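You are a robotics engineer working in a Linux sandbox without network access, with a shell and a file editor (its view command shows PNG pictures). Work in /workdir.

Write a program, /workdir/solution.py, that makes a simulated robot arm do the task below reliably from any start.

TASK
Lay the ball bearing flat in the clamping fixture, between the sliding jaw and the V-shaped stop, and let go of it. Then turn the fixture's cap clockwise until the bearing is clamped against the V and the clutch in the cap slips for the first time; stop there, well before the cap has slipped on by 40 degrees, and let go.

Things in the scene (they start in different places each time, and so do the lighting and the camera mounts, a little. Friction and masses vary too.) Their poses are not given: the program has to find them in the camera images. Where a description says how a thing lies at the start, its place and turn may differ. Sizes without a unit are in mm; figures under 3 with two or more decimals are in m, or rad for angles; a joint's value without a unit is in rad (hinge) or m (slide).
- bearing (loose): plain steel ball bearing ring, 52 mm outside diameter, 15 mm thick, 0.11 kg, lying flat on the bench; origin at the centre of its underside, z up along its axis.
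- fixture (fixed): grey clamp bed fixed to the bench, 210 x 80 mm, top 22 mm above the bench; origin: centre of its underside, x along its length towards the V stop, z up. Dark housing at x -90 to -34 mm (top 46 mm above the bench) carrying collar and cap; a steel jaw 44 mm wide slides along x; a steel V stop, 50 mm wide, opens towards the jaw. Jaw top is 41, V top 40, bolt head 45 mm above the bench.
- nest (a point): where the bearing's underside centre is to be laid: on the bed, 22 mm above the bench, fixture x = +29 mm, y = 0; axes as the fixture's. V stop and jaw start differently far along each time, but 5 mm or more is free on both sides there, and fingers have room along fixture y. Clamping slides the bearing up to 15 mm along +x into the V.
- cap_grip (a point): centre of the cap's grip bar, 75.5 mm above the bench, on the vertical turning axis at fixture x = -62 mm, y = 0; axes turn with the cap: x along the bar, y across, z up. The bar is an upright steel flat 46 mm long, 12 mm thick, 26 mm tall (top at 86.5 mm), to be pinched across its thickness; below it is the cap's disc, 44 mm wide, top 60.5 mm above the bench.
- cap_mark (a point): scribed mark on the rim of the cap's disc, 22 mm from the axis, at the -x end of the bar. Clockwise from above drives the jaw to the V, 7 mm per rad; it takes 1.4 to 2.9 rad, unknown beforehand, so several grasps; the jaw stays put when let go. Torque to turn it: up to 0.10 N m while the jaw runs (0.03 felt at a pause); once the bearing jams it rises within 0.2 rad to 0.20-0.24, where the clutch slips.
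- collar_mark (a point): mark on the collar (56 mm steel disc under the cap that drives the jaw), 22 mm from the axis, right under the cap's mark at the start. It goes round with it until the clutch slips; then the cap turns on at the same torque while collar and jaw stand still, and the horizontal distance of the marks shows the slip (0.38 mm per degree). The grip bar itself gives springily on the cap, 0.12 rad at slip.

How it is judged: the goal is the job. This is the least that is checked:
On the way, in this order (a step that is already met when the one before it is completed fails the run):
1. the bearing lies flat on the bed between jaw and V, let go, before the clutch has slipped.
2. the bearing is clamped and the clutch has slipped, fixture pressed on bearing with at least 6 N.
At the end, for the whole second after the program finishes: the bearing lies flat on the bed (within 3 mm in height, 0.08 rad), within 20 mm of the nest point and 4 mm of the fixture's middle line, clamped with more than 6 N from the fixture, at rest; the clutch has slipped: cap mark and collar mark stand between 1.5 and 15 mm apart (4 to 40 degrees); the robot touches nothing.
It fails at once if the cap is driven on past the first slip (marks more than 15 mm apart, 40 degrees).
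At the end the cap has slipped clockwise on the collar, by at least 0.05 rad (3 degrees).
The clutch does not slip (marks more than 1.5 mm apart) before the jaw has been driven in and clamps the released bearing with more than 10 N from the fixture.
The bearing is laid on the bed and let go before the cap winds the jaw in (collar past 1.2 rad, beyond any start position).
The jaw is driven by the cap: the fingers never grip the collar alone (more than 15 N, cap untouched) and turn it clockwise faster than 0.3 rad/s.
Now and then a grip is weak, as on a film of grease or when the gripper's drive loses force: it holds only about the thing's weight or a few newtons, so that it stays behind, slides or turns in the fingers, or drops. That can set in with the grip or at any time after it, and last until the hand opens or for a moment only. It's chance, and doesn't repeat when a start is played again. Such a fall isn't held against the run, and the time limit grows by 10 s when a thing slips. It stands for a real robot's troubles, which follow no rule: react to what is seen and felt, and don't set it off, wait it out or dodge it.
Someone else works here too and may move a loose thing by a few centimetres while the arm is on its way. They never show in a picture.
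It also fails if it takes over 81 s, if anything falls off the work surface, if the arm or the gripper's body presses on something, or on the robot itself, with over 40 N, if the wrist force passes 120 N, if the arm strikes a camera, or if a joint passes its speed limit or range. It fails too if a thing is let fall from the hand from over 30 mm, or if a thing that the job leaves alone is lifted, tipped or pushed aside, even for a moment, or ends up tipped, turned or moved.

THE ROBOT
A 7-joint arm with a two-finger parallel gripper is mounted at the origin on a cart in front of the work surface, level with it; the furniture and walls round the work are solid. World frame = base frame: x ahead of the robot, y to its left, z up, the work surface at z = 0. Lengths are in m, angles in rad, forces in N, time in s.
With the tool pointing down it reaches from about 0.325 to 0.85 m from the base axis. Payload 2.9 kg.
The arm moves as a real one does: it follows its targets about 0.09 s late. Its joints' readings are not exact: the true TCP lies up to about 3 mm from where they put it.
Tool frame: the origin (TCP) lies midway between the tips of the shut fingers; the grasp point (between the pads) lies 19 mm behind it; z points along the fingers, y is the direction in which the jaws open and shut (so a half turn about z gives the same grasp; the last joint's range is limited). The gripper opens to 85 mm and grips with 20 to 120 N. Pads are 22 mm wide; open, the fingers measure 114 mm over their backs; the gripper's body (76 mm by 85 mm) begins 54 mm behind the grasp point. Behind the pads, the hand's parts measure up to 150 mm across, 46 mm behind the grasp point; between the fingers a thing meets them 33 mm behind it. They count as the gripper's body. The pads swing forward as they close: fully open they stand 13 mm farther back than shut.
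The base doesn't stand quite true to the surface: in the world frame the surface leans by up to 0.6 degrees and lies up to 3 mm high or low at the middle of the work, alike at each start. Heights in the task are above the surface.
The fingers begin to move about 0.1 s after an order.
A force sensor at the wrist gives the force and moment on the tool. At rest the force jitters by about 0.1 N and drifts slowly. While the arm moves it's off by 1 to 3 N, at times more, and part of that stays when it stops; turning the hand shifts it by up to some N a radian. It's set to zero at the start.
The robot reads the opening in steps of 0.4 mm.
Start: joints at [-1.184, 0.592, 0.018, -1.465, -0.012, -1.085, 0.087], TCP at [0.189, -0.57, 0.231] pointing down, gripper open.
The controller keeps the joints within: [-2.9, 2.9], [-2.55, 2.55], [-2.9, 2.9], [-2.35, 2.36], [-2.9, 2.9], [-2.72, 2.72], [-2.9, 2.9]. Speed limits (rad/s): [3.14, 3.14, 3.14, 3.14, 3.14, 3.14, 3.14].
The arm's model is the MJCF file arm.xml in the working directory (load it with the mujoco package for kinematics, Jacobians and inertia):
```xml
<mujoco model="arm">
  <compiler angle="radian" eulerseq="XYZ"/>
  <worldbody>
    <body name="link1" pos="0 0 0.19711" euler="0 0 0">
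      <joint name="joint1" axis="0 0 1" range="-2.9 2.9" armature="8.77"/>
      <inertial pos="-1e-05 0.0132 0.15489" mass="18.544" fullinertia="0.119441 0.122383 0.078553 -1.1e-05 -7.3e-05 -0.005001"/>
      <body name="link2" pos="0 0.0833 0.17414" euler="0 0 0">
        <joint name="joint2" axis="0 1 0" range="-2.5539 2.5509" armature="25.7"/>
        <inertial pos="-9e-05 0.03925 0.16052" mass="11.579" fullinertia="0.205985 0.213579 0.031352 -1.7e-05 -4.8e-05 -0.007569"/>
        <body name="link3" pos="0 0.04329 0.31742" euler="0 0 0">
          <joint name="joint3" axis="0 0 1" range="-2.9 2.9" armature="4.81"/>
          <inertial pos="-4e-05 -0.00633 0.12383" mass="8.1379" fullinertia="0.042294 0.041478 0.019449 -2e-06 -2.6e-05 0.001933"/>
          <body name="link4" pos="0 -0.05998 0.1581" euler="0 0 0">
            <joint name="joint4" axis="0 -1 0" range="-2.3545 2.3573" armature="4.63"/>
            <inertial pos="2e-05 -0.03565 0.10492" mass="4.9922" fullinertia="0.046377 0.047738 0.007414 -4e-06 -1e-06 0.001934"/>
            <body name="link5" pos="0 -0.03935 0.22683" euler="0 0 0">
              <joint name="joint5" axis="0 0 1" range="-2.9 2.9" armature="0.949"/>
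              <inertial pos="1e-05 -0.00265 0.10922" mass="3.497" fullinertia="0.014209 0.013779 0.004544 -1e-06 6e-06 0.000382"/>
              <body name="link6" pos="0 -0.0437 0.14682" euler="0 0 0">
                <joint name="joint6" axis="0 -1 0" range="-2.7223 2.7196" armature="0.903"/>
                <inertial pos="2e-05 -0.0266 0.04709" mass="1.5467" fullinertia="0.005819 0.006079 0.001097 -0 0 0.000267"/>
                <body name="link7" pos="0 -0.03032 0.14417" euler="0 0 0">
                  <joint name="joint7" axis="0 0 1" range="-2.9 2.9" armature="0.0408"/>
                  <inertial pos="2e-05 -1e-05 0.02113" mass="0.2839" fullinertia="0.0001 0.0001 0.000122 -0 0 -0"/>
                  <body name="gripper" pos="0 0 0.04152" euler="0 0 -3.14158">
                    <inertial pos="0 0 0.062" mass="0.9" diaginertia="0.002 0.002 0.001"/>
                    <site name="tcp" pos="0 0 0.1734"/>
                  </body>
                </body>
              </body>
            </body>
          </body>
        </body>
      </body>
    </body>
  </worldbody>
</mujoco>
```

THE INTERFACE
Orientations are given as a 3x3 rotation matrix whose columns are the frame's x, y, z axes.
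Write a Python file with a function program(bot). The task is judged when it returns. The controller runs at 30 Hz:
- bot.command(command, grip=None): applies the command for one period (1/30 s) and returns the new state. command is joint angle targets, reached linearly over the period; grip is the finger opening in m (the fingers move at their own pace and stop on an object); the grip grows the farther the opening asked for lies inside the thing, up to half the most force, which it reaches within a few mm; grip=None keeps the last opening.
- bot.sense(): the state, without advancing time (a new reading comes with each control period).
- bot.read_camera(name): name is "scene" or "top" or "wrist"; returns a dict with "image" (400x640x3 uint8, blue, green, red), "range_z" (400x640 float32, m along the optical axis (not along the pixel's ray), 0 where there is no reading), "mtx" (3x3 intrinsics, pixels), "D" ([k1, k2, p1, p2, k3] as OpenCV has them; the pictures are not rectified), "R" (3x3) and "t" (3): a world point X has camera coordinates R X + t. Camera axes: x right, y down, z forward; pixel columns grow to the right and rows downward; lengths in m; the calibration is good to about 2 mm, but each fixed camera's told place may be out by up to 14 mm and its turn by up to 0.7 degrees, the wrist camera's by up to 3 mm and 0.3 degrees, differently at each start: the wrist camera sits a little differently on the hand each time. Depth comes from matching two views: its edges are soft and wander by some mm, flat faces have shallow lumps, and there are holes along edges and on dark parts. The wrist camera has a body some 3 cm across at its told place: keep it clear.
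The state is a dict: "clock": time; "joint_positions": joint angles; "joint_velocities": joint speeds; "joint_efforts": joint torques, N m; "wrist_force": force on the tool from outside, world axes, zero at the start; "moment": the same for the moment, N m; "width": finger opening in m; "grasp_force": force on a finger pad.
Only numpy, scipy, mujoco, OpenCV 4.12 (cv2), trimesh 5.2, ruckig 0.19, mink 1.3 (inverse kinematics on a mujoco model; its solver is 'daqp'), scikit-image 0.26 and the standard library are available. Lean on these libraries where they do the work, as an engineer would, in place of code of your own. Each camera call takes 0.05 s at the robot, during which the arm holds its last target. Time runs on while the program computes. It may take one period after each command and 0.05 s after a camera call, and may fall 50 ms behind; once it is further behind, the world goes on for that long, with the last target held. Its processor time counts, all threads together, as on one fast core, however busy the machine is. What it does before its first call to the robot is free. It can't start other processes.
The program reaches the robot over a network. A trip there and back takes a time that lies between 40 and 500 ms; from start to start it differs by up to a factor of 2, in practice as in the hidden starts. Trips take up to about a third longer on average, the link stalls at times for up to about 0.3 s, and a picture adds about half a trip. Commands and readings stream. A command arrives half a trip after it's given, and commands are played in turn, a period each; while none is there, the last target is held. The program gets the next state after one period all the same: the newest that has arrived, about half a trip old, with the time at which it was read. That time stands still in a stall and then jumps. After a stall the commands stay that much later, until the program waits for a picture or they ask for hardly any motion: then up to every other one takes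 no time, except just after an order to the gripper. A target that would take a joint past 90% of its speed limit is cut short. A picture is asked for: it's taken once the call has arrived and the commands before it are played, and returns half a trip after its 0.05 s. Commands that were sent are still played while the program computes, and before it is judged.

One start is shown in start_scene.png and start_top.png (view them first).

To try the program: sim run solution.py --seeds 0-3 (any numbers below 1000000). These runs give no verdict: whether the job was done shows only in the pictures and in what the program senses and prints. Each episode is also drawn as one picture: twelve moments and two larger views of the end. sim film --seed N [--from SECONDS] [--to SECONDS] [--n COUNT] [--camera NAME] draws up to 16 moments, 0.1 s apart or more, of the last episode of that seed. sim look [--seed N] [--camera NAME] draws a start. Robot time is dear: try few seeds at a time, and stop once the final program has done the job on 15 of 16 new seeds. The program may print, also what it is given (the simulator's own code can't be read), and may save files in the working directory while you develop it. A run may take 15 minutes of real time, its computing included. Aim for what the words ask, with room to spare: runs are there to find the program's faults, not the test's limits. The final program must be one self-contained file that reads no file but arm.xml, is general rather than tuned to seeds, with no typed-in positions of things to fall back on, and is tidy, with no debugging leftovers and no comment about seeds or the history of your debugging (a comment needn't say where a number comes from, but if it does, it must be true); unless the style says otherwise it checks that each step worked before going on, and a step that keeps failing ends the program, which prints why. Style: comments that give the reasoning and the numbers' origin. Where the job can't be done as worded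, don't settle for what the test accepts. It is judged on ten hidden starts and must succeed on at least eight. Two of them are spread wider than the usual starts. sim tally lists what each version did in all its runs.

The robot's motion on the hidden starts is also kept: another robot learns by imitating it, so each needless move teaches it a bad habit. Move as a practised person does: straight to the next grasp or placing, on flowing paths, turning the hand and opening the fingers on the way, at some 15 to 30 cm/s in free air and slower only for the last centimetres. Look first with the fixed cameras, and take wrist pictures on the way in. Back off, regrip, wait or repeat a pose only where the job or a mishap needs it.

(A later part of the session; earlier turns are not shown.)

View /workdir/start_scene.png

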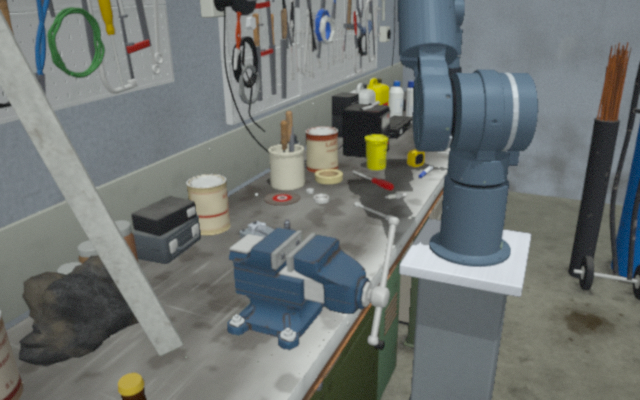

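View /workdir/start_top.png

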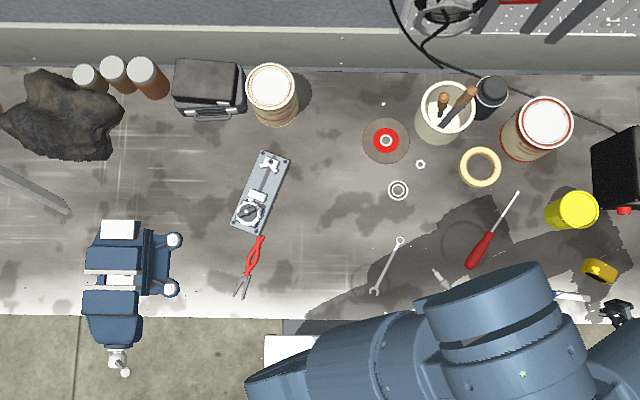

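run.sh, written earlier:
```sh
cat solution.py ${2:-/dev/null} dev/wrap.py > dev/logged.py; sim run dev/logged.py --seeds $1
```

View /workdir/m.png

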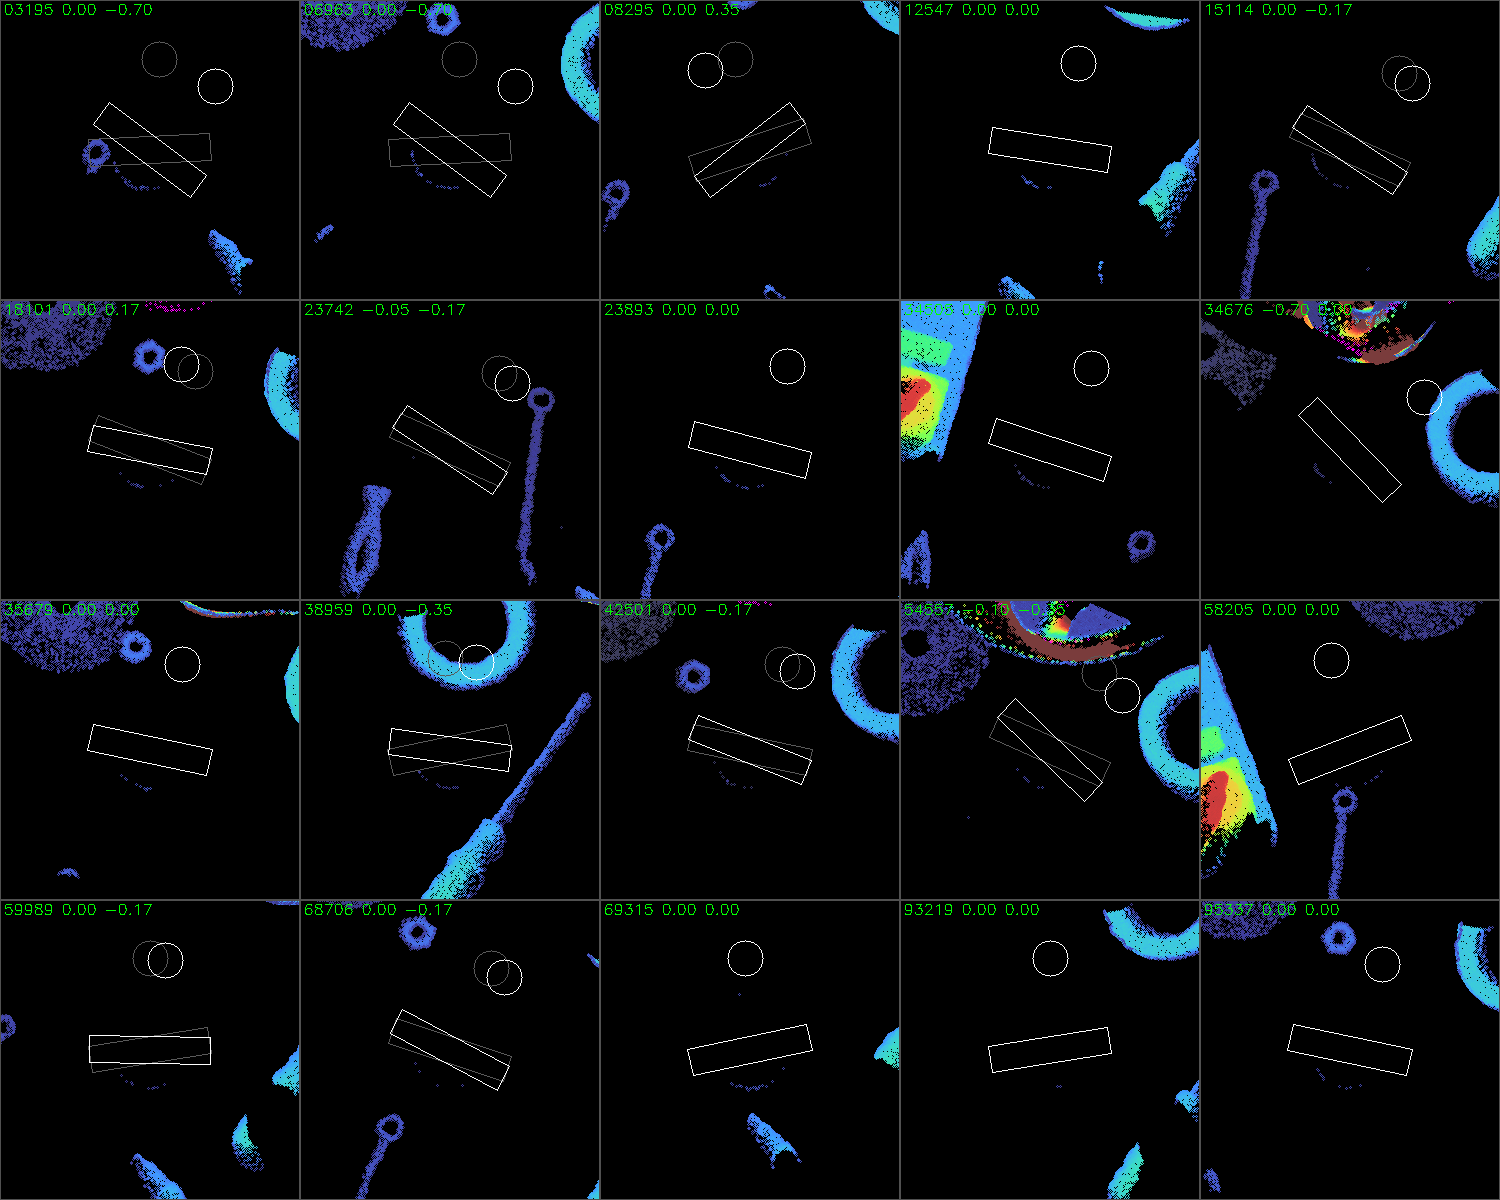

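```bash
cd /workdir; python - <<'E'
from dev.ed import *
between("        points = picture.points_past_hand(arm.pose)[::3]","        preferred = arm.pose[3]","")
rep("np.vstack([points[other], self.tall])","np.vstack([things_round(ring, picture, arm.pose), self.tall])")
rep("def pad_setback(",'''def things_round(ring, picture, hand):
    """Points on everything but the bearing that stands 3 mm or more above the bench."""
    points = picture.points_past_hand(hand)[::3]
    points = points[points[:, 2] > plane_z(picture.bench, points) + 0.003]
    # The bearing's soft edge trails away along the rays, so leave out rays that graze it too.
    rays = points - picture.eye
    grazing = picture.eye + rays * np.minimum((ring.top - picture.eye[2]) / rays[:, 2:], 1)
    apart = np.minimum(*(np.linalg.norm(p[:, :2] - ring.centre, axis=1) for p in (points, grazing)))
    return points[apart > RING_RADIUS + 0.005]


def pad_setback(''')
save()
E
sed -i 's/h=S.best_heading(tcp,np.vstack(\[X\[o\],T\]),pose\[3\])/X=S.things_round(ring,p,pose); o=slice(None); h=S.best_heading(tcp,np.vstack([X,T]),pose[3]); print(f[-9:-4],round(h-pose[3],2),end="; ")/' dev/off5.py; python -m dev.off5; echo
cat > dev/inj_a.py <<'E'

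WRIST_LIMIT = 1.9   # forces the unmarked end and a regrip
E
cat > dev/inj_b.py <<'E'

# the grip really goes slack (fingers told to stand just off the bar) when the torque passes 0.19
_step=Arm.step
def _s(self,pose,grip=None):
    if not getattr(self,'_did',0) and self.state['width']<.02 and self.state['moment'][2]>.14:
        self._did=1; grip=.0135; print('inject slack')
    _step(self,pose,grip)
Arm.step=_s
E
cat > dev/inj_c.py <<'E'

# the bearing is let go in mid carry
_step=Arm.step
def _s(self,pose,grip=None):
    n=getattr(self,'_n',0)
    if n==0 and self.state['grasp_force']>30 and pose[2]>.09 and np.linalg.norm(pose[:2]-_J[0].fixture[:2])<_D: n=1; print('inject drop')
    if 0<n<9: grip=.056 if n<6 else .041; n+=1
    self._n=n; _step(self,pose,grip)
Arm.step=_s
_J=[]; _run=Job.run
def _r(self): _J.append(self); _run(self)
Job.run=_r
E
bash dev/run.sh 22 dev/inj_a.py | grep -v "^. run"; bash dev/run.sh 23 dev/inj_b.py| grep -v "^. run"; (echo "_K=2"; cat dev/inj_drop.py) > dev/inj.py; bash dev/run.sh 24 dev/inj.py| grep -v "^. run"; (echo "_D=.09"; cat dev/inj_c.py) > dev/inj.py; bash dev/run.sh 25 dev/inj.py
```

```text
03195 -0.87; 06963 0.0; 08295 0.0; 12547 0.0; 15114 0.0; 18101 0.0; 23742 0.0; 23893 0.0; 34505 0.0; 34676 0.0; 35679 0.0; 38959 0.0; 42501 0.0; 54557 -0.35; 58205 0.0; 59989 0.0; 68706 0.0; 69315 0.0; 93219 0.0; 95337 0.0; 
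seed 22: ran (21.42 s, 0.31 s of it while the program computed)
  peaks (forces smoothed over 0.04 s; joint_speed as a share of its limit): {'wrist_N': 33.8, 'joint_speed': 0.64}
  printed:
    [9.34] bearing +1.2 mm along and -0.8 mm across from the nest, -0.1 mm above the bed, tilted 0.014 rad
    [14.12] cap wound 1.57 rad, stopped by: end of range; marks out of sight
    [20.04] cap wound 2.69 rad, stopped by: slip; marks 17 degrees apart
    [20.04] bearing +8.1 mm along and -0.5 mm across from the nest, -0.1 mm above the bed, tilted 0.005 rad
    [20.09] done: the bearing is clamped and the clutch has slipped
    data/run_32609.pkl maxFxy 8.3 maxFz 33.4
seed 22 drawn, picture: /workdir/pics/film_55_22.png
seed 23: ran (21.66 s, 0.31 s of it while the program computed)
  peaks (forces smoothed over 0.04 s; joint_speed as a share of its limit): {'wrist_N': 37.81, 'joint_speed': 0.62}; upsets: ['bearing was moved 27 mm at 1.9 s']
  printed:
    [9.73] bearing -0.8 mm along and -1.5 mm across from the nest, -0.1 mm above the bed, tilted 0.015 rad
    [15.03] inject slack
    [16.86] cap wound 2.29 rad, stopped by: weak grip; marks 5 degrees apart
    [20.27] cap wound 2.54 rad, stopped by: slip; marks 19 degrees apart
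    [20.27] bearing +8.6 mm along and -1.1 mm across from the nest, -0.3 mm above the bed, tilted 0.007 rad
    [20.27] done: the bearing is clamped and the clutch has slipped
    data/run_57758.pkl maxFxy 9.7 maxFz 37.2
seed 23 drawn, picture: /workdir/pics/film_56_23.png
seed 24: ran (24.22 s, 0.46 s of it while the program computed)
  peaks (forces smoothed over 0.04 s; joint_speed as a share of its limit): {'wrist_N': 15.84, 'joint_speed': 0.63}; upsets: ['bearing was moved 35 mm at 1.8 s']
  printed:
    [6.35] inject (0, 0.047)
    [9.30] bearing -0.9 mm along and +69.1 mm across from the nest, -22.1 mm above the bed, tilted 0.006 rad
    [15.75] bearing -0.3 mm along and +0.1 mm across from the nest, -0.3 mm above the bed, tilted 0.011 rad
    [22.84] cap wound 2.35 rad, stopped by: slip; marks 16 degrees apart
    [22.84] bearing +7.7 mm along and -0.5 mm across from the nest, -0.2 mm above the bed, tilted 0.008 rad
    [22.84] done: the bearing is clamped and the clutch has slipped
    data/run_90597.pkl maxFxy 9.9 maxFz 24.0
seed 24 drawn, picture: /workdir/pics/film_57_24.png
seed 25: ran (20.82 s, 0.33 s of it while the program computed)
  peaks (forces smoothed over 0.04 s; joint_speed as a share of its limit): {'wrist_N': 19.01, 'joint_speed': 0.63}
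  printed:
    [5.46] inject drop
    [5.69] the bearing slipped out of the fingers
    [6.86] bearing -13.7 mm along and -102.1 mm across from the nest, -22.1 mm above the bed, tilted 0.019 rad
    [12.65] bearing +0.3 mm along and +1.8 mm across from the nest, -0.3 mm above the bed, tilted 0.004 rad
    [19.44] cap wound 2.24 rad, stopped by: slip; marks 16 degrees apart
    [19.44] bearing +4.4 mm along and -0.3 mm across from the nest, -0.2 mm above the bed, tilted 0.013 rad
    [19.49] done: the bearing is clamped and the clutch has slipped
    data/run_16803.pkl maxFxy 6.7 maxFz 26.8
seed 25 drawn, picture: /workdir/pics/film_58_25.png
1 run
```

```bash
cd /workdir; python -m dev.pl 57758; sim film --seed 24 --from 8.5 --to 16 --n 12 --camera wrist
```

View /workdir/m.png

```text
picture: /workdir/pics/part_0_24.png
```

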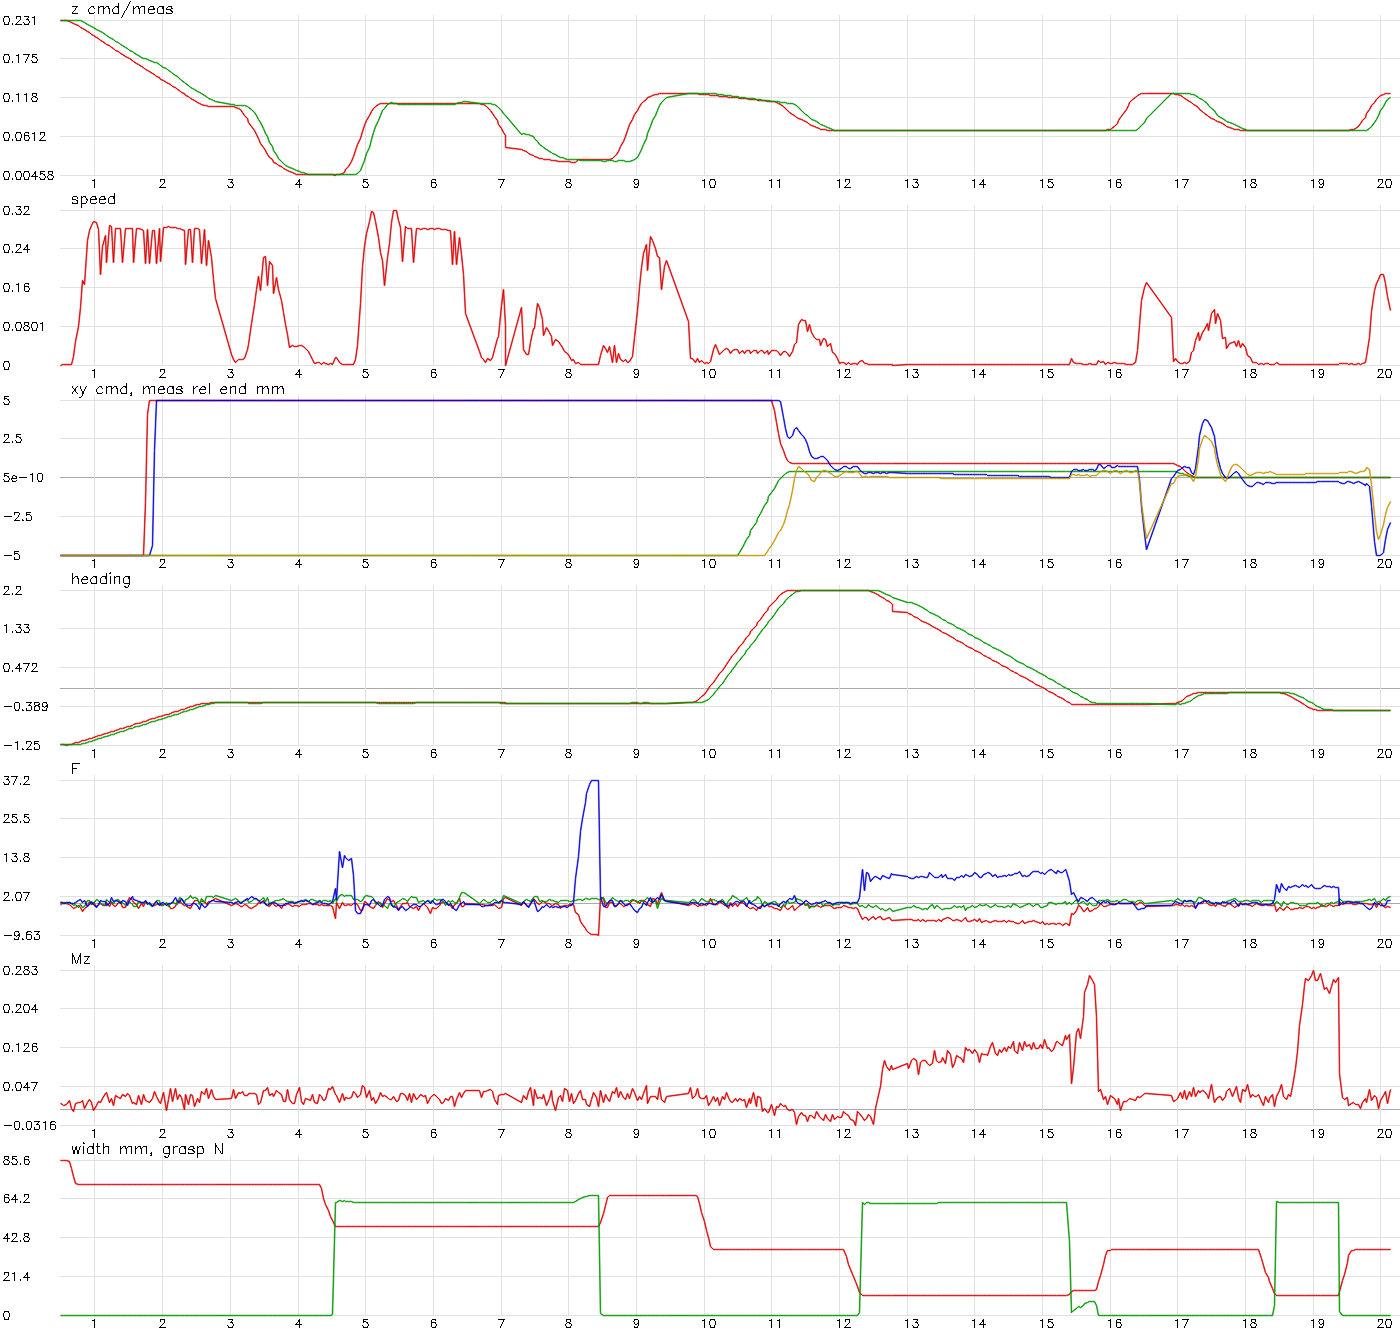

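View /workdir/pics/part_0_24.png

```bash
cd /workdir; python -c "
from dev.u import *
for f in sorted(glob.glob('data/run_*')):
    L,P=pickle.load(open(f,'rb'))
    if not L: continue
    g2=[i for i,l in enumerate(L) if l[2]['grasp_force']>20 and l[2]['width']>.04][-1]
    Fz=np.array([l[2]['wrist_force'][2] for l in L]); zc=np.array([fk(l[0])[2] for l in L]); zm=np.array([fk(l[2]['joint_positions'])[2] for l in L])
    i0=max(i for i in range(g2) if zc[i]>zc[g2]+.075); w=slice(i0,g2); free=Fz[i0-8:i0-3].mean(); k=np.nonzero(Fz[w]-free>4)[0]
    air=zm[w]>zm[g2]+.003; F2=(Fz[i0:g2]+Fz[i0-1:g2-1])/2-free
    print(f[-9:-4],'air max %.1f'%F2[air].max(),'peak %.0f'%(Fz[w].max()-free),'contact above lowest cmd %.1f mm'%((zm[i0+k[0]]-zc[w].min())*1000 if len(k) else np.nan), 'final %.1f'%((zm[g2]-zc[w].min())*1000))
"
```

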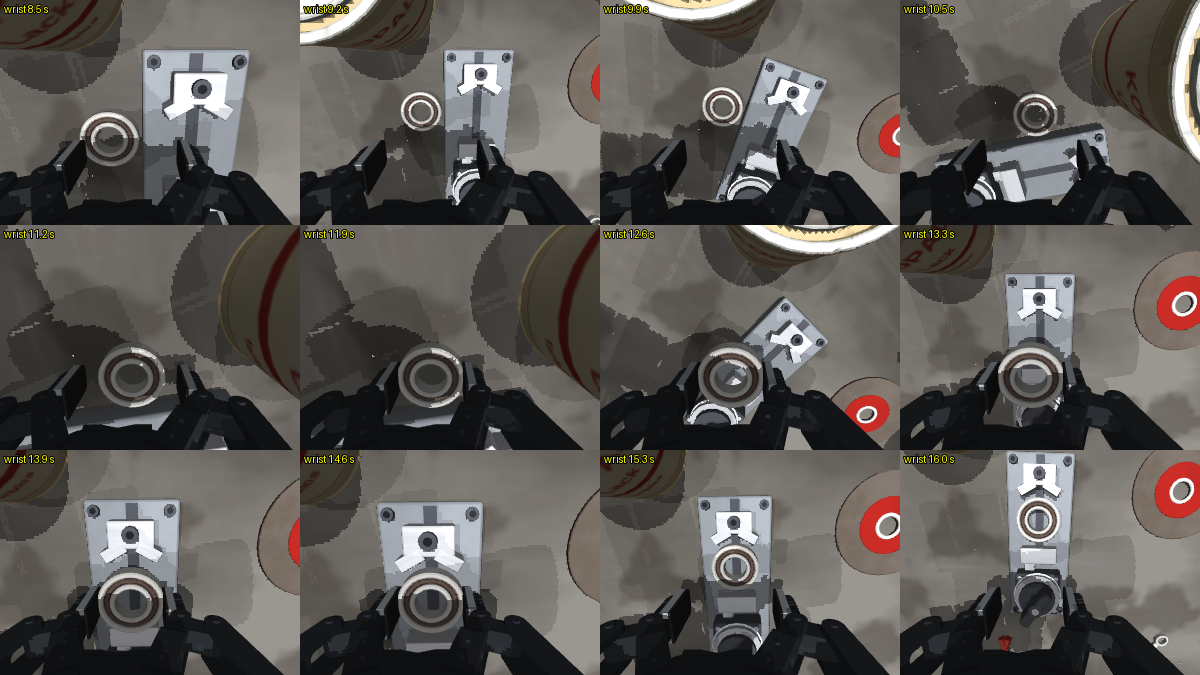

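```text
03195 air max 2.6 peak 24 contact above lowest cmd 0.1 mm final 34.8
06963 air max 1.2 peak 18 contact above lowest cmd 2.0 mm final 1.9
08295 air max 1.2 peak 16 contact above lowest cmd 1.5 mm final 1.5
12547 air max 0.6 peak 10 contact above lowest cmd 0.8 mm final 0.7
15114 air max 1.7 peak 12 contact above lowest cmd 1.8 mm final 1.7
16803 air max 0.9 peak 19 contact above lowest cmd 1.9 mm final 1.8
18101 air max 1.6 peak 22 contact above lowest cmd 1.8 mm final 1.7
23742 air max 1.6 peak 15 contact above lowest cmd 1.9 mm final 1.8
23893 air max 2.0 peak 26 contact above lowest cmd 2.3 mm final 2.0
32609 air max 1.9 peak 34 contact above lowest cmd 3.1 mm final 3.0
34505 air max 1.5 peak 8 contact above lowest cmd 0.4 mm final 0.4
34676 air max 1.6 peak 10 contact above lowest cmd 0.8 mm final 0.7
35679 air max 1.6 peak 11 contact above lowest cmd 1.0 mm final 0.9
38959 air max 0.1 peak 13 contact above lowest cmd 1.5 mm final 1.4
42501 air max 1.7 peak 23 contact above lowest cmd 2.4 mm final 2.2
54557 air max 20.8 peak 22 contact above lowest cmd 0.3 mm final 31.3
57758 air max 0.8 peak 37 contact above lowest cmd 3.0 mm final 2.8
58205 air max 1.6 peak 27 contact above lowest cmd 2.1 mm final 2.0
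59989 air max 2.2 peak 4 contact above lowest cmd 0.5 mm final 0.4
68706 air max 1.8 peak 11 contact above lowest cmd 1.8 mm final 1.7
69315 air max 2.2 peak 2 contact above lowest cmd nan mm final 0.1
79036 air max 2.0 peak 8 contact above lowest cmd 1.0 mm final 0.9
90597 air max 2.6 peak 15 contact above lowest cmd 1.6 mm final 1.4
93219 air max 2.0 peak 2 contact above lowest cmd nan mm final 0.7
95337 air max 0.6 peak 12 contact above lowest cmd 1.1 mm final 1.1
```

```bash
cd /workdir; python - <<'E'
from dev.ed import *
import dev.ed as E
rep("(down - 0.002 * up, TOUCH_SPEED), force=4.0","(down - 0.001 * up, TOUCH_SPEED), force=5.0")
rep("# Slowly from just above the jaw, and aiming a little past the bed to feel the touch.","# Slowly from just above the jaw, and only 1 mm past the bed, as the arm is stiff.")
rep('''                # A stop higher up means that it has met the jaw or the V, 18 mm above the bed.
                if arm.pose[2] < down[2] + 0.010:
                    return True
''','''                # A stop higher up means that it has met the jaw or the V, 18 mm above the bed;
                # unless it hangs too askew to be recognised, and is best let go of and taken anew.
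                if arm.pose[2] < down[2] + (0.010 if held else 0.022):
                    return True
''')
between("    def fixture_heading","    # ---- bearing","")
E.s=E.s.replace("self.fixture_heading()","self.fixture[2]")
between("    # Footprints (centre","    obstacles = obstacles[","""    # Fingers, their links (two tiers), body and camera: centre and half size of the footprint, and
    # the height above the TCP from which a thing is in the way.
    finger = RING_OPENING / 2 + 0.0145
    parts = (((0, 0), (0.011, finger), 0.002), ((0, 0), (0.020, finger + 0.008), 0.025),
             ((0, 0), (0.020, 0.075), 0.045), ((0, 0), (0.043, 0.043), 0.065),
             ((0.075, 0.012), (0.020, 0.020), 0.115))
""")
rep("tcp[2] + underside - 0.005]","tcp[2] + underside]")
rep('''"""Flat on the bed, and near enough to the middle line for the V to centre it."""''','''"""Flat on the bed, and so near the middle line that it cannot wedge on one side of the V."""''')
rep("abs(y) < 0.008","abs(y) < 0.0035")
rep('''    return None if frame is None else Bar(frame[:2], frame[2])''','''    if frame is None or np.ptp(to_local(rim, frame)[:, 0]) < 0.036:  # most of its length must show
        return None
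    return Bar(frame[:2], frame[2])''')
between("        for attempt in range(3):\n            bar = measure_bar","    def wind(",'''        bar = measure_bar(picture, centre)
        for rise in (0.0, 0.02, 0.04):
            if bar is None:
                self.arm.move((self.at(centre, CAP_LOOK_HEIGHT + rise), FREE_SPEED))
                picture = self.look()
                bar = measure_bar(picture, centre)
        if bar is None:
            raise Failure("the wrist camera cannot make out the cap's bar")
        return Bar(bar.centre, angle + wrap(bar.angle - angle, np.pi)), picture

''')
rep('''        if np.linalg.norm(self.tool_task.compute_error(self.target)[:3]) > 0.005:''','''        error = self.tool_task.compute_error(self.target)
        if np.linalg.norm(error[:3]) > 0.005 or np.linalg.norm(error[3:]) > 0.1:''')
save()
E
sed -n '1,60p;395,830p' solution.py
```

```text
"""Lay a ball bearing in a clamping fixture and wind the cap until its clutch slips.

The top camera gives rough places for bearing and fixture. Each is then measured with the wrist
camera on the way in; as that camera rides on the hand, the arm's own position error drops out.
The cap is turned by feel: the rise in torque marks the jam, and the hand goes a fixed angle on.

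The tool always points down, so a pose is (x, y, z, heading), the heading being that of the tool's
x axis, on which side the wrist camera sits. Clockwise from above is a falling heading.
Units are m, rad, N and s.
"""
from collections import deque, namedtuple
from functools import cached_property

import cv2
import mink
import mujoco
import numpy as np
from ruckig import InputParameter, OutputParameter, Ruckig, Trajectory
from scipy.ndimage import distance_transform_edt
from scipy.optimize import least_squares

cv2.setNumThreads(1)  # all threads' time is charged to the robot's clock
DT = 1 / 30

# Sizes from the task description; heights are above the bench, x is along the fixture.
RING_RADIUS, RING_THICKNESS = 0.026, 0.015
BED_HALF, BED_TOP, JAW_TOP = (0.105, 0.040), 0.022, 0.041
NEST_X, CAP_X = 0.029, -0.062
BAR_HALF, BAR_TOP, DISC_TOP = (0.023, 0.006), 0.0865, 0.0605
BAR_GIVE = 0.12  # the bar's springy twist at the slip torque
# Not in the description: measured in wrist pictures.
BORE_RADIUS, BOSS_RADIUS, COLLAR_TOP = 0.0125, 0.008, 0.053
RING_FACE = 0.0135  # the seal is sunk, so a plane fitted to the bearing's top lies this high
PAD_EDGE = 0.0095   # tool x at which the soft depth shows the edge of the 22 mm pads

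FREE_SPEED, NEAR_SPEED, TOUCH_SPEED = 0.28, 0.06, 0.015
HAND_TURN_SPEED = 2.0  # about two thirds of the last joint's limit
WRIST_LIMIT = 2.85     # the last joint's range, less a margin
TRAVEL_HEIGHT = 0.105  # fingertips, and a bearing between them, pass 18 mm over the bar
CAP_LOOK_HEIGHT = 0.120
# TCP above the bearing's underside. On 52 mm the fingertips stand 3.5 mm behind the TCP, so they
# clear the bench by 4.5 mm, which allows for the camera's height being 3 mm out.
GRASP_HEIGHT = 0.001

RING_OPENING = 0.072   # 10 mm a side: twice what camera mount and tracking can add up to
RING_RELEASE = 0.066
BAR_OPENING = 0.036
SQUEEZE = 0.011        # asking this far inside a thing gives the full grip, though the pads yield
FIRM_GRIP = 15.0       # a sound grip is 20 N or more, a weak one a few N

RUN_TORQUE = 0.10      # the most it takes while the jaw runs
JAM_RISE = 0.055       # about half the step from there to the clutch's 0.20 to 0.24
WIND_SPEED = 0.9
SLIP_AIM = np.radians(15)    # turned on from feeling JAM_RISE, when the clutch is about to slip
SLIP_ENOUGH = np.radians(7)  # the 4 degrees asked for, plus the error of reading the marks
MOST_WINDING = 3.7     # 2.9 rad to the jam at most; the rest is wind-up and slip

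Ring = namedtuple("Ring", "centre top tilt")  # top: world z of its upper face's centre
Bar = namedtuple("Bar", "centre angle")

    profile = np.log(profile.mean(0, keepdims=True) + 5)
    darkness = cv2.morphologyEx(profile, cv2.MORPH_BLACKHAT, np.ones((1, 15)))[0]
    return lags[darkness.argmax()] if darkness.max() > 0.4 else None


def things_round(ring, picture, hand):
    """Points on everything but the bearing that stands 3 mm or more above the bench."""
    points = picture.points_past_hand(hand)[::3]
    points = points[points[:, 2] > plane_z(picture.bench, points) + 0.003]
    # The bearing's soft edge trails away along the rays, so leave out rays that graze it too.
    rays = points - picture.eye
    grazing = picture.eye + rays * np.minimum((ring.top - picture.eye[2]) / rays[:, 2:], 1)
    apart = np.minimum(*(np.linalg.norm(p[:, :2] - ring.centre, axis=1) for p in (points, grazing)))
    return points[apart > RING_RADIUS + 0.005]


def pad_setback(opening):
    """How far the fingertips stand behind the TCP: they swing on an arc, 13 mm at full opening."""
    return 0.013 * (opening / 0.085) ** 2.6


def best_heading(tcp, obstacles, preferred):
    """The heading nearest the preferred one at which the open hand comes down clear of everything."""
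    # Fingers, their links (two tiers), body and camera: centre and half size of the footprint, and
    # the height above the TCP from which a thing is in the way.
    finger = RING_OPENING / 2 + 0.0145
    parts = (((0, 0), (0.011, finger), 0.002), ((0, 0), (0.020, finger + 0.008), 0.025),
             ((0, 0), (0.020, 0.075), 0.045), ((0, 0), (0.043, 0.043), 0.065),
             ((0.075, 0.012), (0.020, 0.020), 0.115))
    obstacles = obstacles[np.linalg.norm(obstacles[:, :2] - tcp[:2], axis=1) < 0.12]

    def merit(heading):
        xy = to_local(obstacles, np.r_[tcp[:2], heading]) * [1, -1]  # tool y is to the right
        gaps = [box_distance(xy[obstacles[:, 2] > tcp[2] + underside] - centre, half)
                for centre, half, underside in parts]
        # Room beyond 10 mm is worth nothing; a radian of turning is worth 4 mm.
        return np.concatenate(gaps).min(initial=0.010) - 0.004 * abs(heading - preferred)

    return max(preferred + np.radians(np.arange(-100, 101, 10)), key=merit)


# ---------------------------------------------------------------- the arm

class Arm:
    """Streams tool poses to the robot."""

    def __init__(self, bot):
        model = mujoco.MjModel.from_xml_path("arm.xml")
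        self.target, self.actual = mink.Configuration(model), mink.Configuration(model)
        self.tool_task = mink.FrameTask("tcp", "site", position_cost=1.0, orientation_cost=1.0)
        # Joints 3 and 5 stay at zero. The arm is then planar, and the last joint alone turns the hand.
        self.posture_task = mink.PostureTask(model, cost=[0, 0, 0.03, 0, 0.03, 0, 0], gain=0.03)
        self.posture_task.set_target(np.zeros(7))
        self.limits = [mink.ConfigurationLimit(model, min_distance_from_limits=0.02)]
        self.bot = bot
        self.state = bot.sense()
        self.recent = deque([self.state], maxlen=5)
        self.target.update(self.state["joint_positions"])
        self.pose = np.zeros(4)
        self.pose = self.measured_pose()
        self.velocity = np.zeros(4)
        self.camera_shift = {"top": 0.0, "wrist": 0.0}
        self.camera_shift["wrist"] = mount_error(self.look(), self.tool_frame(), self.state["width"])

    def tool_frame(self):
        self.actual.update(self.state["joint_positions"])
        return self.actual.get_transform_frame_to_world("tcp", "site").as_matrix()

    def measured_pose(self):
        """The pose by the latest joint readings, with its heading on the same turn as the target's."""
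        frame = self.tool_frame()
        heading = np.arctan2(frame[1, 0], frame[0, 0])
        return np.r_[frame[:3, 3], self.pose[3] + wrap(heading - self.pose[3])]

    def felt(self, key, count=5):
        """A reading averaged over the last few control periods."""
        return np.mean([state[key] for state in list(self.recent)[-count:]], axis=0)

    def heading_range(self, xy):
        """Lowest and highest heading the last joint allows with the hand over a place."""
        # In the planar arm, heading = joint 1 - joint 7, and joint 1 follows the hand's azimuth.
        swing = np.arctan2(xy[1], xy[0]) - np.arctan2(self.pose[1], self.pose[0])
        middle = self.pose[3] + self.target.q[6] + swing
        return middle - WRIST_LIMIT, middle + WRIST_LIMIT

    def step(self, pose, grip=None):
        c, s = np.cos(pose[3]), np.sin(pose[3])
        down = mink.SO3.from_matrix(np.array([[c, s, 0], [s, -c, 0], [0, 0, -1.0]]))
        self.tool_task.set_target(mink.SE3.from_rotation_and_translation(down, pose[:3]))
        for _ in range(2):
            speeds = mink.solve_ik(self.target, [self.tool_task, self.posture_task], DT, "daqp",
                                   damping=1e-6, limits=self.limits)
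            self.target.integrate_inplace(speeds, DT)
        error = self.tool_task.compute_error(self.target)
        if np.linalg.norm(error[:3]) > 0.005 or np.linalg.norm(error[3:]) > 0.1:
            raise Failure("the work is out of the arm's reach")
        self.velocity, self.pose = (pose - self.pose) / DT, np.array(pose)
        self.state = self.bot.command(self.target.q, grip)
        self.recent.append(self.state)

    def move(self, *legs, grip=None, until=None):
        """Go through legs of (pose, speed); returns True if `until` cut the move short.

        Each leg starts as the one before begins to brake and the two add up, which rounds the
        corners and keeps the hand moving.
        """
        plan, origin, last, start = [], self.pose.copy(), self.pose, 0.0
        for pose, speed in legs:
            change = np.asarray(pose) - last
            seconds = max(np.linalg.norm(change[:3]) / speed, abs(change[3]) / HAND_TURN_SPEED, 1e-3)
            # Progress is counted in seconds at full speed; that speed is reached in 0.35 s.
            limits, profile = InputParameter(1), Trajectory(1)
            limits.target_position = [seconds]
            limits.max_velocity, limits.max_acceleration, limits.max_jerk = [1.0], [4.0], [40.0]
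            Ruckig(1).calculate(limits, profile)
            plan.append((start, profile, change / seconds))
            start += profile.duration - min(0.35, profile.duration / 2)
            last = np.asarray(pose)
        end = max(start + profile.duration for start, profile, _ in plan)
        for t in np.arange(DT, end + DT, DT):
            self.step(origin + sum(rate * profile.at_time(np.clip(t - start, 0, profile.duration))[0][0]
                                   for start, profile, rate in plan), grip)
            if until and until():
                return True
        return False

    def brake(self, grip=None):
        velocity = self.velocity
        for share in np.linspace(1, 0, 8)[1:]:
            self.step(self.pose + share * velocity * DT, grip)

    def hold(self, seconds, grip=None, until=None):
        for _ in range(round(seconds / DT)):
            self.step(self.pose, grip)
            if until and until():
                return True
        return False

    def lower(self, *legs, force, grip=None, until=None):
        """Like move, but also stops when pushed back by `force` (the sensor errs by up to 3 N)."""
        free = self.felt("wrist_force")[2]
        stopped = self.move(*legs, grip=grip, until=lambda: (
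            self.felt("wrist_force", 2)[2] - free > force or (until and until())))
        if stopped:  # the target runs ahead of the arm: take it back to where the touch was felt
            self.step(np.r_[self.pose[:2], max(self.pose[2], self.measured_pose()[2]), self.pose[3]])
        return stopped

    def pinches(self, thickness):
        """The fingers stand on a thing that thick; the pads' yield takes up to 3 mm off the reading."""
        return -0.006 < self.state["width"] - thickness < 0.003

    def firm(self):
        return self.felt("grasp_force", 3) > FIRM_GRIP

    def close(self, thickness, opening):
        """Close on a thing; True once it is held firmly. A weak grip is opened and taken again."""
        for _ in range(2):
            # At their own pace the fingers would strike the thing, so lead them in at 90 mm/s.
            for grip in np.arange(opening - 0.006, thickness - 0.003, -0.09 * DT):
                self.step(self.pose, grip)
            if self.hold(0.7, thickness - SQUEEZE, until=lambda: self.pinches(thickness) and self.firm()):
                return True
            print(f"no firm grip: {1000 * self.state['width']:.0f} mm, {self.state['grasp_force']:.0f} N")
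            was_there = self.pinches(thickness)
            self.open(opening)
            if not was_there:
                break
        return False

    def open(self, opening):
        if not self.hold(1.5, opening, until=lambda: self.state["width"] > opening - 0.008):
            raise Failure("the fingers do not open")

    def look(self, name="wrist"):
        picture = Picture(name, self.bot.read_camera(name), self.camera_shift[name])
        self.state = self.bot.sense()
        return picture


# ---------------------------------------------------------------- the job

class Job:
    def __init__(self, bot):
        self.arm = Arm(bot)
        top = self.arm.look("top")
        self.fixture = spot_fixture(top)
        self.tall = tall_things(top)
        self.home = self.arm.pose.copy()
        self.bearing = spot_bearing(top)  # where to look for it next
        if self.bearing is None:
            # What the arm hides from the top camera lies on the hand's way to the fixture.
            print("the top camera does not show the bearing: searching with the wrist camera")
            self.bearing = (self.home[:2] + self.fixture[:2]) / 2
        self.bench = np.zeros(3)

    def at(self, xy, height, heading=None):
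        """The pose with the TCP at a height above the bench."""
        heading = self.arm.pose[3] if heading is None else heading
        return np.r_[xy[:2], plane_z(self.bench, xy) + height, heading]

    def look(self):
        picture = self.arm.look()
        self.bench = picture.bench
        return picture

    # ---- bearing

    def sight_bearing(self, *legs):
        """Come over the place where the bearing should be, and find it."""
        arm = self.arm
        misses = 0
        for _ in range(6):
            # After a miss, look again from higher up and over a wider area.
            height, reach = (TRAVEL_HEIGHT + 0.08, 0.2) if misses % 2 else (TRAVEL_HEIGHT, 0.08)
            heading = best_heading(np.r_[self.bearing, 0], self.tall, self.fixture[2])
            arm.move(*legs, (self.at(self.bearing, height, heading), FREE_SPEED), grip=RING_OPENING)
            legs = ()
            picture = self.look()
            ring = find_ring(picture, arm.pose, self.bearing, reach)
            if ring and np.linalg.norm(ring.centre - self.bearing) < 0.07:
                return ring, picture
            if ring:  # too far off to see what lies round it
                self.bearing, misses = ring.centre, 0
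                continue
            misses += 1
            if misses == 2:  # clear the top camera's view and ask it again
                arm.move((self.home, FREE_SPEED))
                self.bearing = spot_bearing(arm.look("top"))
            if misses == 4 or self.bearing is None:
                break
        raise Failure("the bearing is nowhere to be seen")

    def pick(self, ring, picture):
        """Pinch the bearing across its diameter; True if the grip is sound."""
        arm = self.arm
        self.bearing = ring.centre
        tcp = np.r_[ring.centre, ring.top - RING_FACE + GRASP_HEIGHT]
        preferred = arm.pose[3]
        if np.linalg.norm(ring.tilt) > 0.15:  # a leaning ring is pinched on its level diameter
            preferred += wrap(np.arctan2(ring.tilt[1], ring.tilt[0]) - preferred, np.pi)
        heading = best_heading(tcp, np.vstack([things_round(ring, picture, arm.pose), self.tall]), preferred)
        grasp = np.r_[tcp, np.clip(heading, *arm.heading_range(ring.centre))]
        # A large correction is made before the hand is down among other things.
        aside = np.linalg.norm(ring.centre - arm.pose[:2]) > 0.045 or abs(grasp[3] - arm.pose[3]) > 0.6
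        legs = [(np.r_[grasp[:2], arm.pose[2] - 0.015, grasp[3]], FREE_SPEED)] if aside else []
        if arm.lower(*legs, (grasp + [0, 0, 0.022, 0], 0.2), (grasp, NEAR_SPEED), force=8.0):
            print("a finger met something on the way down to the bearing")
            return False
        return arm.close(2 * RING_RADIUS, RING_OPENING)

    def dropped(self):
        return not self.arm.pinches(2 * RING_RADIUS)

    def carry(self):
        """Lift the bearing and bring it over the nest; False if it is lost on the way."""
        arm = self.arm
        over_nest = self.at(on_fixture(self.fixture, NEST_X), TRAVEL_HEIGHT, self.fixture[2])
        lost = arm.move((self.at(arm.pose, TRAVEL_HEIGHT), FREE_SPEED), (over_nest, FREE_SPEED),
                        until=self.dropped)
        self.bearing = arm.measured_pose()[:2]
        if lost:
            print("the bearing slipped out of the fingers")
            arm.brake(RING_OPENING)
        return not lost

    def set_down(self, in_hand):
        """Lower the bearing, whose face is `in_hand` above the TCP, onto the bed; False if it is lost."""
        arm = self.arm
        up = np.array([0, 0, 1.0, 0])
        for retry in range(1, 4):
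            picture = self.look()
            hand = arm.measured_pose()
            fixture = measure_fixture(picture, self.fixture)
            held = measure_ring(picture, hand[:2], np.array([0, 0, hand[2] + in_hand]))
            if fixture is not None and not self.dropped():
                self.fixture = fixture
                # The bearing may have shifted in the fingers, so aim with where it is seen to be.
                offset = np.r_[held.centre, held.top] - hand[:3] if held else np.r_[0, 0, in_hand]
                droop = RING_RADIUS * np.linalg.norm(held.tilt - self.bench[:2]) if held else 0.0
                down = self.at(on_fixture(fixture, NEST_X) - offset[:2],
                               BED_TOP + RING_FACE + droop - offset[2], self.fixture[2])
                # Slowly from just above the jaw, and only 1 mm past the bed, as the arm is stiff.
                arm.lower((down + (JAW_TOP - BED_TOP + 0.008) * up, 0.2), (down + 0.004 * up, NEAR_SPEED),
                          (down - 0.001 * up, TOUCH_SPEED), force=5.0, until=self.dropped)
                # A stop higher up means that it has met the jaw or the V, 18 mm above the bed;
                # unless it hangs too askew to be recognised, and is best let go of and taken anew.
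                if arm.pose[2] < down[2] + (0.010 if held else 0.022):
                    return True
            if self.dropped():
                print("the bearing slipped out of the fingers")
                return False
            print("the bearing is not on the bed yet: looking again from higher up")
            arm.move((self.at(arm.pose, TRAVEL_HEIGHT + 0.02 * retry), FREE_SPEED), until=self.dropped)
        raise Failure("the bearing could not be lowered into the nest in three tries")

    def lay_bearing(self):
        """Bring the bearing into the nest; returns the picture that shows it lying there."""
        arm = self.arm
        ring, picture = self.sight_bearing()
        for _ in range(5):
            if self.pick(ring, picture) and self.carry() and self.set_down(RING_FACE - GRASP_HEIGHT):
                arm.open(RING_RELEASE)
                # Halfway to the cap, one picture shows both the bearing and the bar.
                arm.move((self.at(arm.pose, TRAVEL_HEIGHT), FREE_SPEED),
                         (self.at(on_fixture(self.fixture, -0.025), CAP_LOOK_HEIGHT), FREE_SPEED))
                picture = self.look()
                ring = find_ring(picture, arm.pose, self.bearing, 0.08)
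                if ring is None:
                    ring, picture = self.sight_bearing()
            else:
                arm.open(RING_OPENING)
                ring, picture = self.sight_bearing((self.at(arm.pose, TRAVEL_HEIGHT), FREE_SPEED))
            if self.in_nest(ring):
                return picture
        raise Failure("the bearing could not be laid in the nest in five tries")

    def in_nest(self, ring):
        """Flat on the bed, and so near the middle line that it cannot wedge on one side of the V."""
        x, y = to_local(ring.centre, self.fixture)
        height = ring.top - plane_z(self.bench, ring.centre) - RING_FACE - BED_TOP
        tilt = np.linalg.norm(ring.tilt - self.bench[:2])
        print(f"bearing {1000 * (x - NEST_X):+.1f} mm along and {1000 * y:+.1f} mm across from the nest, "
              f"{1000 * height:+.1f} mm above the bed, tilted {tilt:.3f} rad")
        return abs(x - NEST_X) < 0.02 and abs(y) < 0.0035 and abs(height) < 0.003 and tilt < 0.08

    # ---- cap

    def sight_bar(self, picture, centre, angle):
        """The bar, its direction taken as the one nearest the expected angle, and the picture used."""
        bar = measure_bar(picture, centre)
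        for rise in (0.0, 0.02, 0.04):
            if bar is None:
                self.arm.move((self.at(centre, CAP_LOOK_HEIGHT + rise), FREE_SPEED))
                picture = self.look()
                bar = measure_bar(picture, centre)
        if bar is None:
            raise Failure("the wrist camera cannot make out the cap's bar")
        return Bar(bar.centre, angle + wrap(bar.angle - angle, np.pi)), picture

    def wind(self, stop, last_resort):
        """Pinch the bar and turn it clockwise to the heading `stop`, or if that is None, until the
        jam is felt and the clutch has slipped. Returns what ended the turn, and `stop`."""
        arm = self.arm
        # The fingers are not on the bar yet: this is the sensor's zero at this pose.
        zero_torque = arm.felt("moment")[2]
        if not arm.close(2 * BAR_HALF[1], BAR_OPENING):
            return "weak grip", stop
        snug = arm.state["width"]
        lowest = max(arm.heading_range(arm.pose)[0], last_resort)
        stop_known, record = stop is not None, []
        generator, now, ahead = Ruckig(1, DT), InputParameter(1), OutputParameter(1)
        now.current_position = [arm.pose[3]]
        now.max_velocity, now.max_acceleration, now.max_jerk = [WIND_SPEED], [6.0], [80.0]
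        while True:
            heading = arm.measured_pose()[3]
            snug = min(snug, arm.state["width"])
            if arm.state["width"] > snug + 0.002 or not arm.firm():  # the bar pries a weak grip open
                return "weak grip", stop
            torque = arm.felt("moment", 3)[2] - zero_torque
            record.append((heading, torque))
            if stop is None:
                # The sensor's zero shifts as the hand turns, so compare with the torque felt a
                # little earlier: before the 0.2 rad rise, and after the bar's give was taken up.
                earlier = [m for h, m in record if 0.25 < h - heading < 0.6 and h < record[0][0] - 0.2]
                running = np.median(earlier) if len(earlier) > 3 else RUN_TORQUE
                if torque > running + JAM_RISE:
                    stop = heading - SLIP_AIM
            elif not stop_known and torque < running + JAM_RISE / 2:
                stop = None  # a jam does not let up, so that was only a jolt
            goal = lowest if stop is None else max(stop, lowest)
            if heading < goal + 0.02:
                return "slip" if goal == stop else "end of range", stop
            # Never far ahead of the last reading, so that a stall in the link cannot hide the jam.
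            now.target_position = [max(goal, heading - 0.4)]
            generator.update(now, ahead)
            ahead.pass_to_input(now)
            # Never backwards either, which would loosen the clamp.
            arm.step(np.r_[arm.pose[:3], min(ahead.new_position[0], arm.pose[3])])

    def clamp(self, picture):
        """Wind the cap until the clutch has slipped, then let go."""
        arm = self.arm
        # The collar starts between 0 and 1.2 rad clockwise; that tells which end of the bar is +x.
        bar, picture = self.sight_bar(picture, on_fixture(self.fixture, CAP_X), self.fixture[2] - 0.6)
        first_angle = bar.angle
        stop = None  # as an angle of the bar
        for _ in range(7):
            # Of the grasps a half turn apart take the one with the most room to turn clockwise,
            # unless the nearest has room enough for all that can be left.
            low, high = arm.heading_range(bar.centre)
            heading = arm.pose[3] + wrap(bar.angle - arm.pose[3], np.pi)
            left = bar.angle - (first_angle - MOST_WINDING if stop is None else stop)
            if heading > high:
                heading -= np.pi
            elif heading - low < left and heading + np.pi < high:
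                heading += np.pi
            half_turns = heading - bar.angle
            # The fingertips stop 6 mm above the disc, well clear of the collar.
            pinch = self.at(bar.centre, DISC_TOP + 0.006, heading)
            # The hand is lined up above the bar before the fingers come down beside it.
            legs = [(self.at(bar.centre, BAR_TOP + 0.020, heading), FREE_SPEED),
                        (pinch + [0, 0, 0.018, 0], 0.15), (pinch, NEAR_SPEED)]
            if arm.lower(*legs, force=8.0, grip=BAR_OPENING):
                outcome = "a finger meeting the cap"
            else:
                outcome, stop = self.wind(None if stop is None else stop + half_turns,
                                          first_angle - MOST_WINDING + half_turns)
                stop = None if stop is None else stop - half_turns
            arm.open(BAR_OPENING)
            arm.move((self.at(arm.pose, CAP_LOOK_HEIGHT), 0.2))
            bar, picture = self.sight_bar(self.look(), bar.centre, arm.pose[3] - half_turns)
            slip = read_slip(picture, bar.centre, bar.angle + np.pi)
            print(f"cap wound {first_angle - bar.angle:.2f} rad, stopped by: {outcome}; marks "
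                  + ("out of sight" if slip is None else f"{np.degrees(slip):.0f} degrees apart"))
            if slip is None and stop is not None:  # go by feel
                slip = SLIP_AIM - max(bar.angle - BAR_GIVE - stop, 0)
            if slip is not None and slip > SLIP_ENOUGH:
                return picture
            if outcome == "slip":  # the marks say otherwise
                stop = None
            if first_angle - bar.angle > MOST_WINDING - 0.2:
                raise Failure("the cap has gone its whole travel and the clutch has not slipped")
        raise Failure("the clutch had not slipped after seven grasps of the cap")

    def run(self):
        picture = self.clamp(self.lay_bearing())
        ring = find_ring(picture, self.arm.pose, on_fixture(self.fixture, NEST_X), 0.03)
        if ring and not self.in_nest(ring):
            raise Failure("the bearing did not stay flat in the fixture as the jaw closed")


def program(bot):
    try:
        Job(bot).run()
        print("done: the bearing is clamped and the clutch has slipped")
    except Failure as failure:
```

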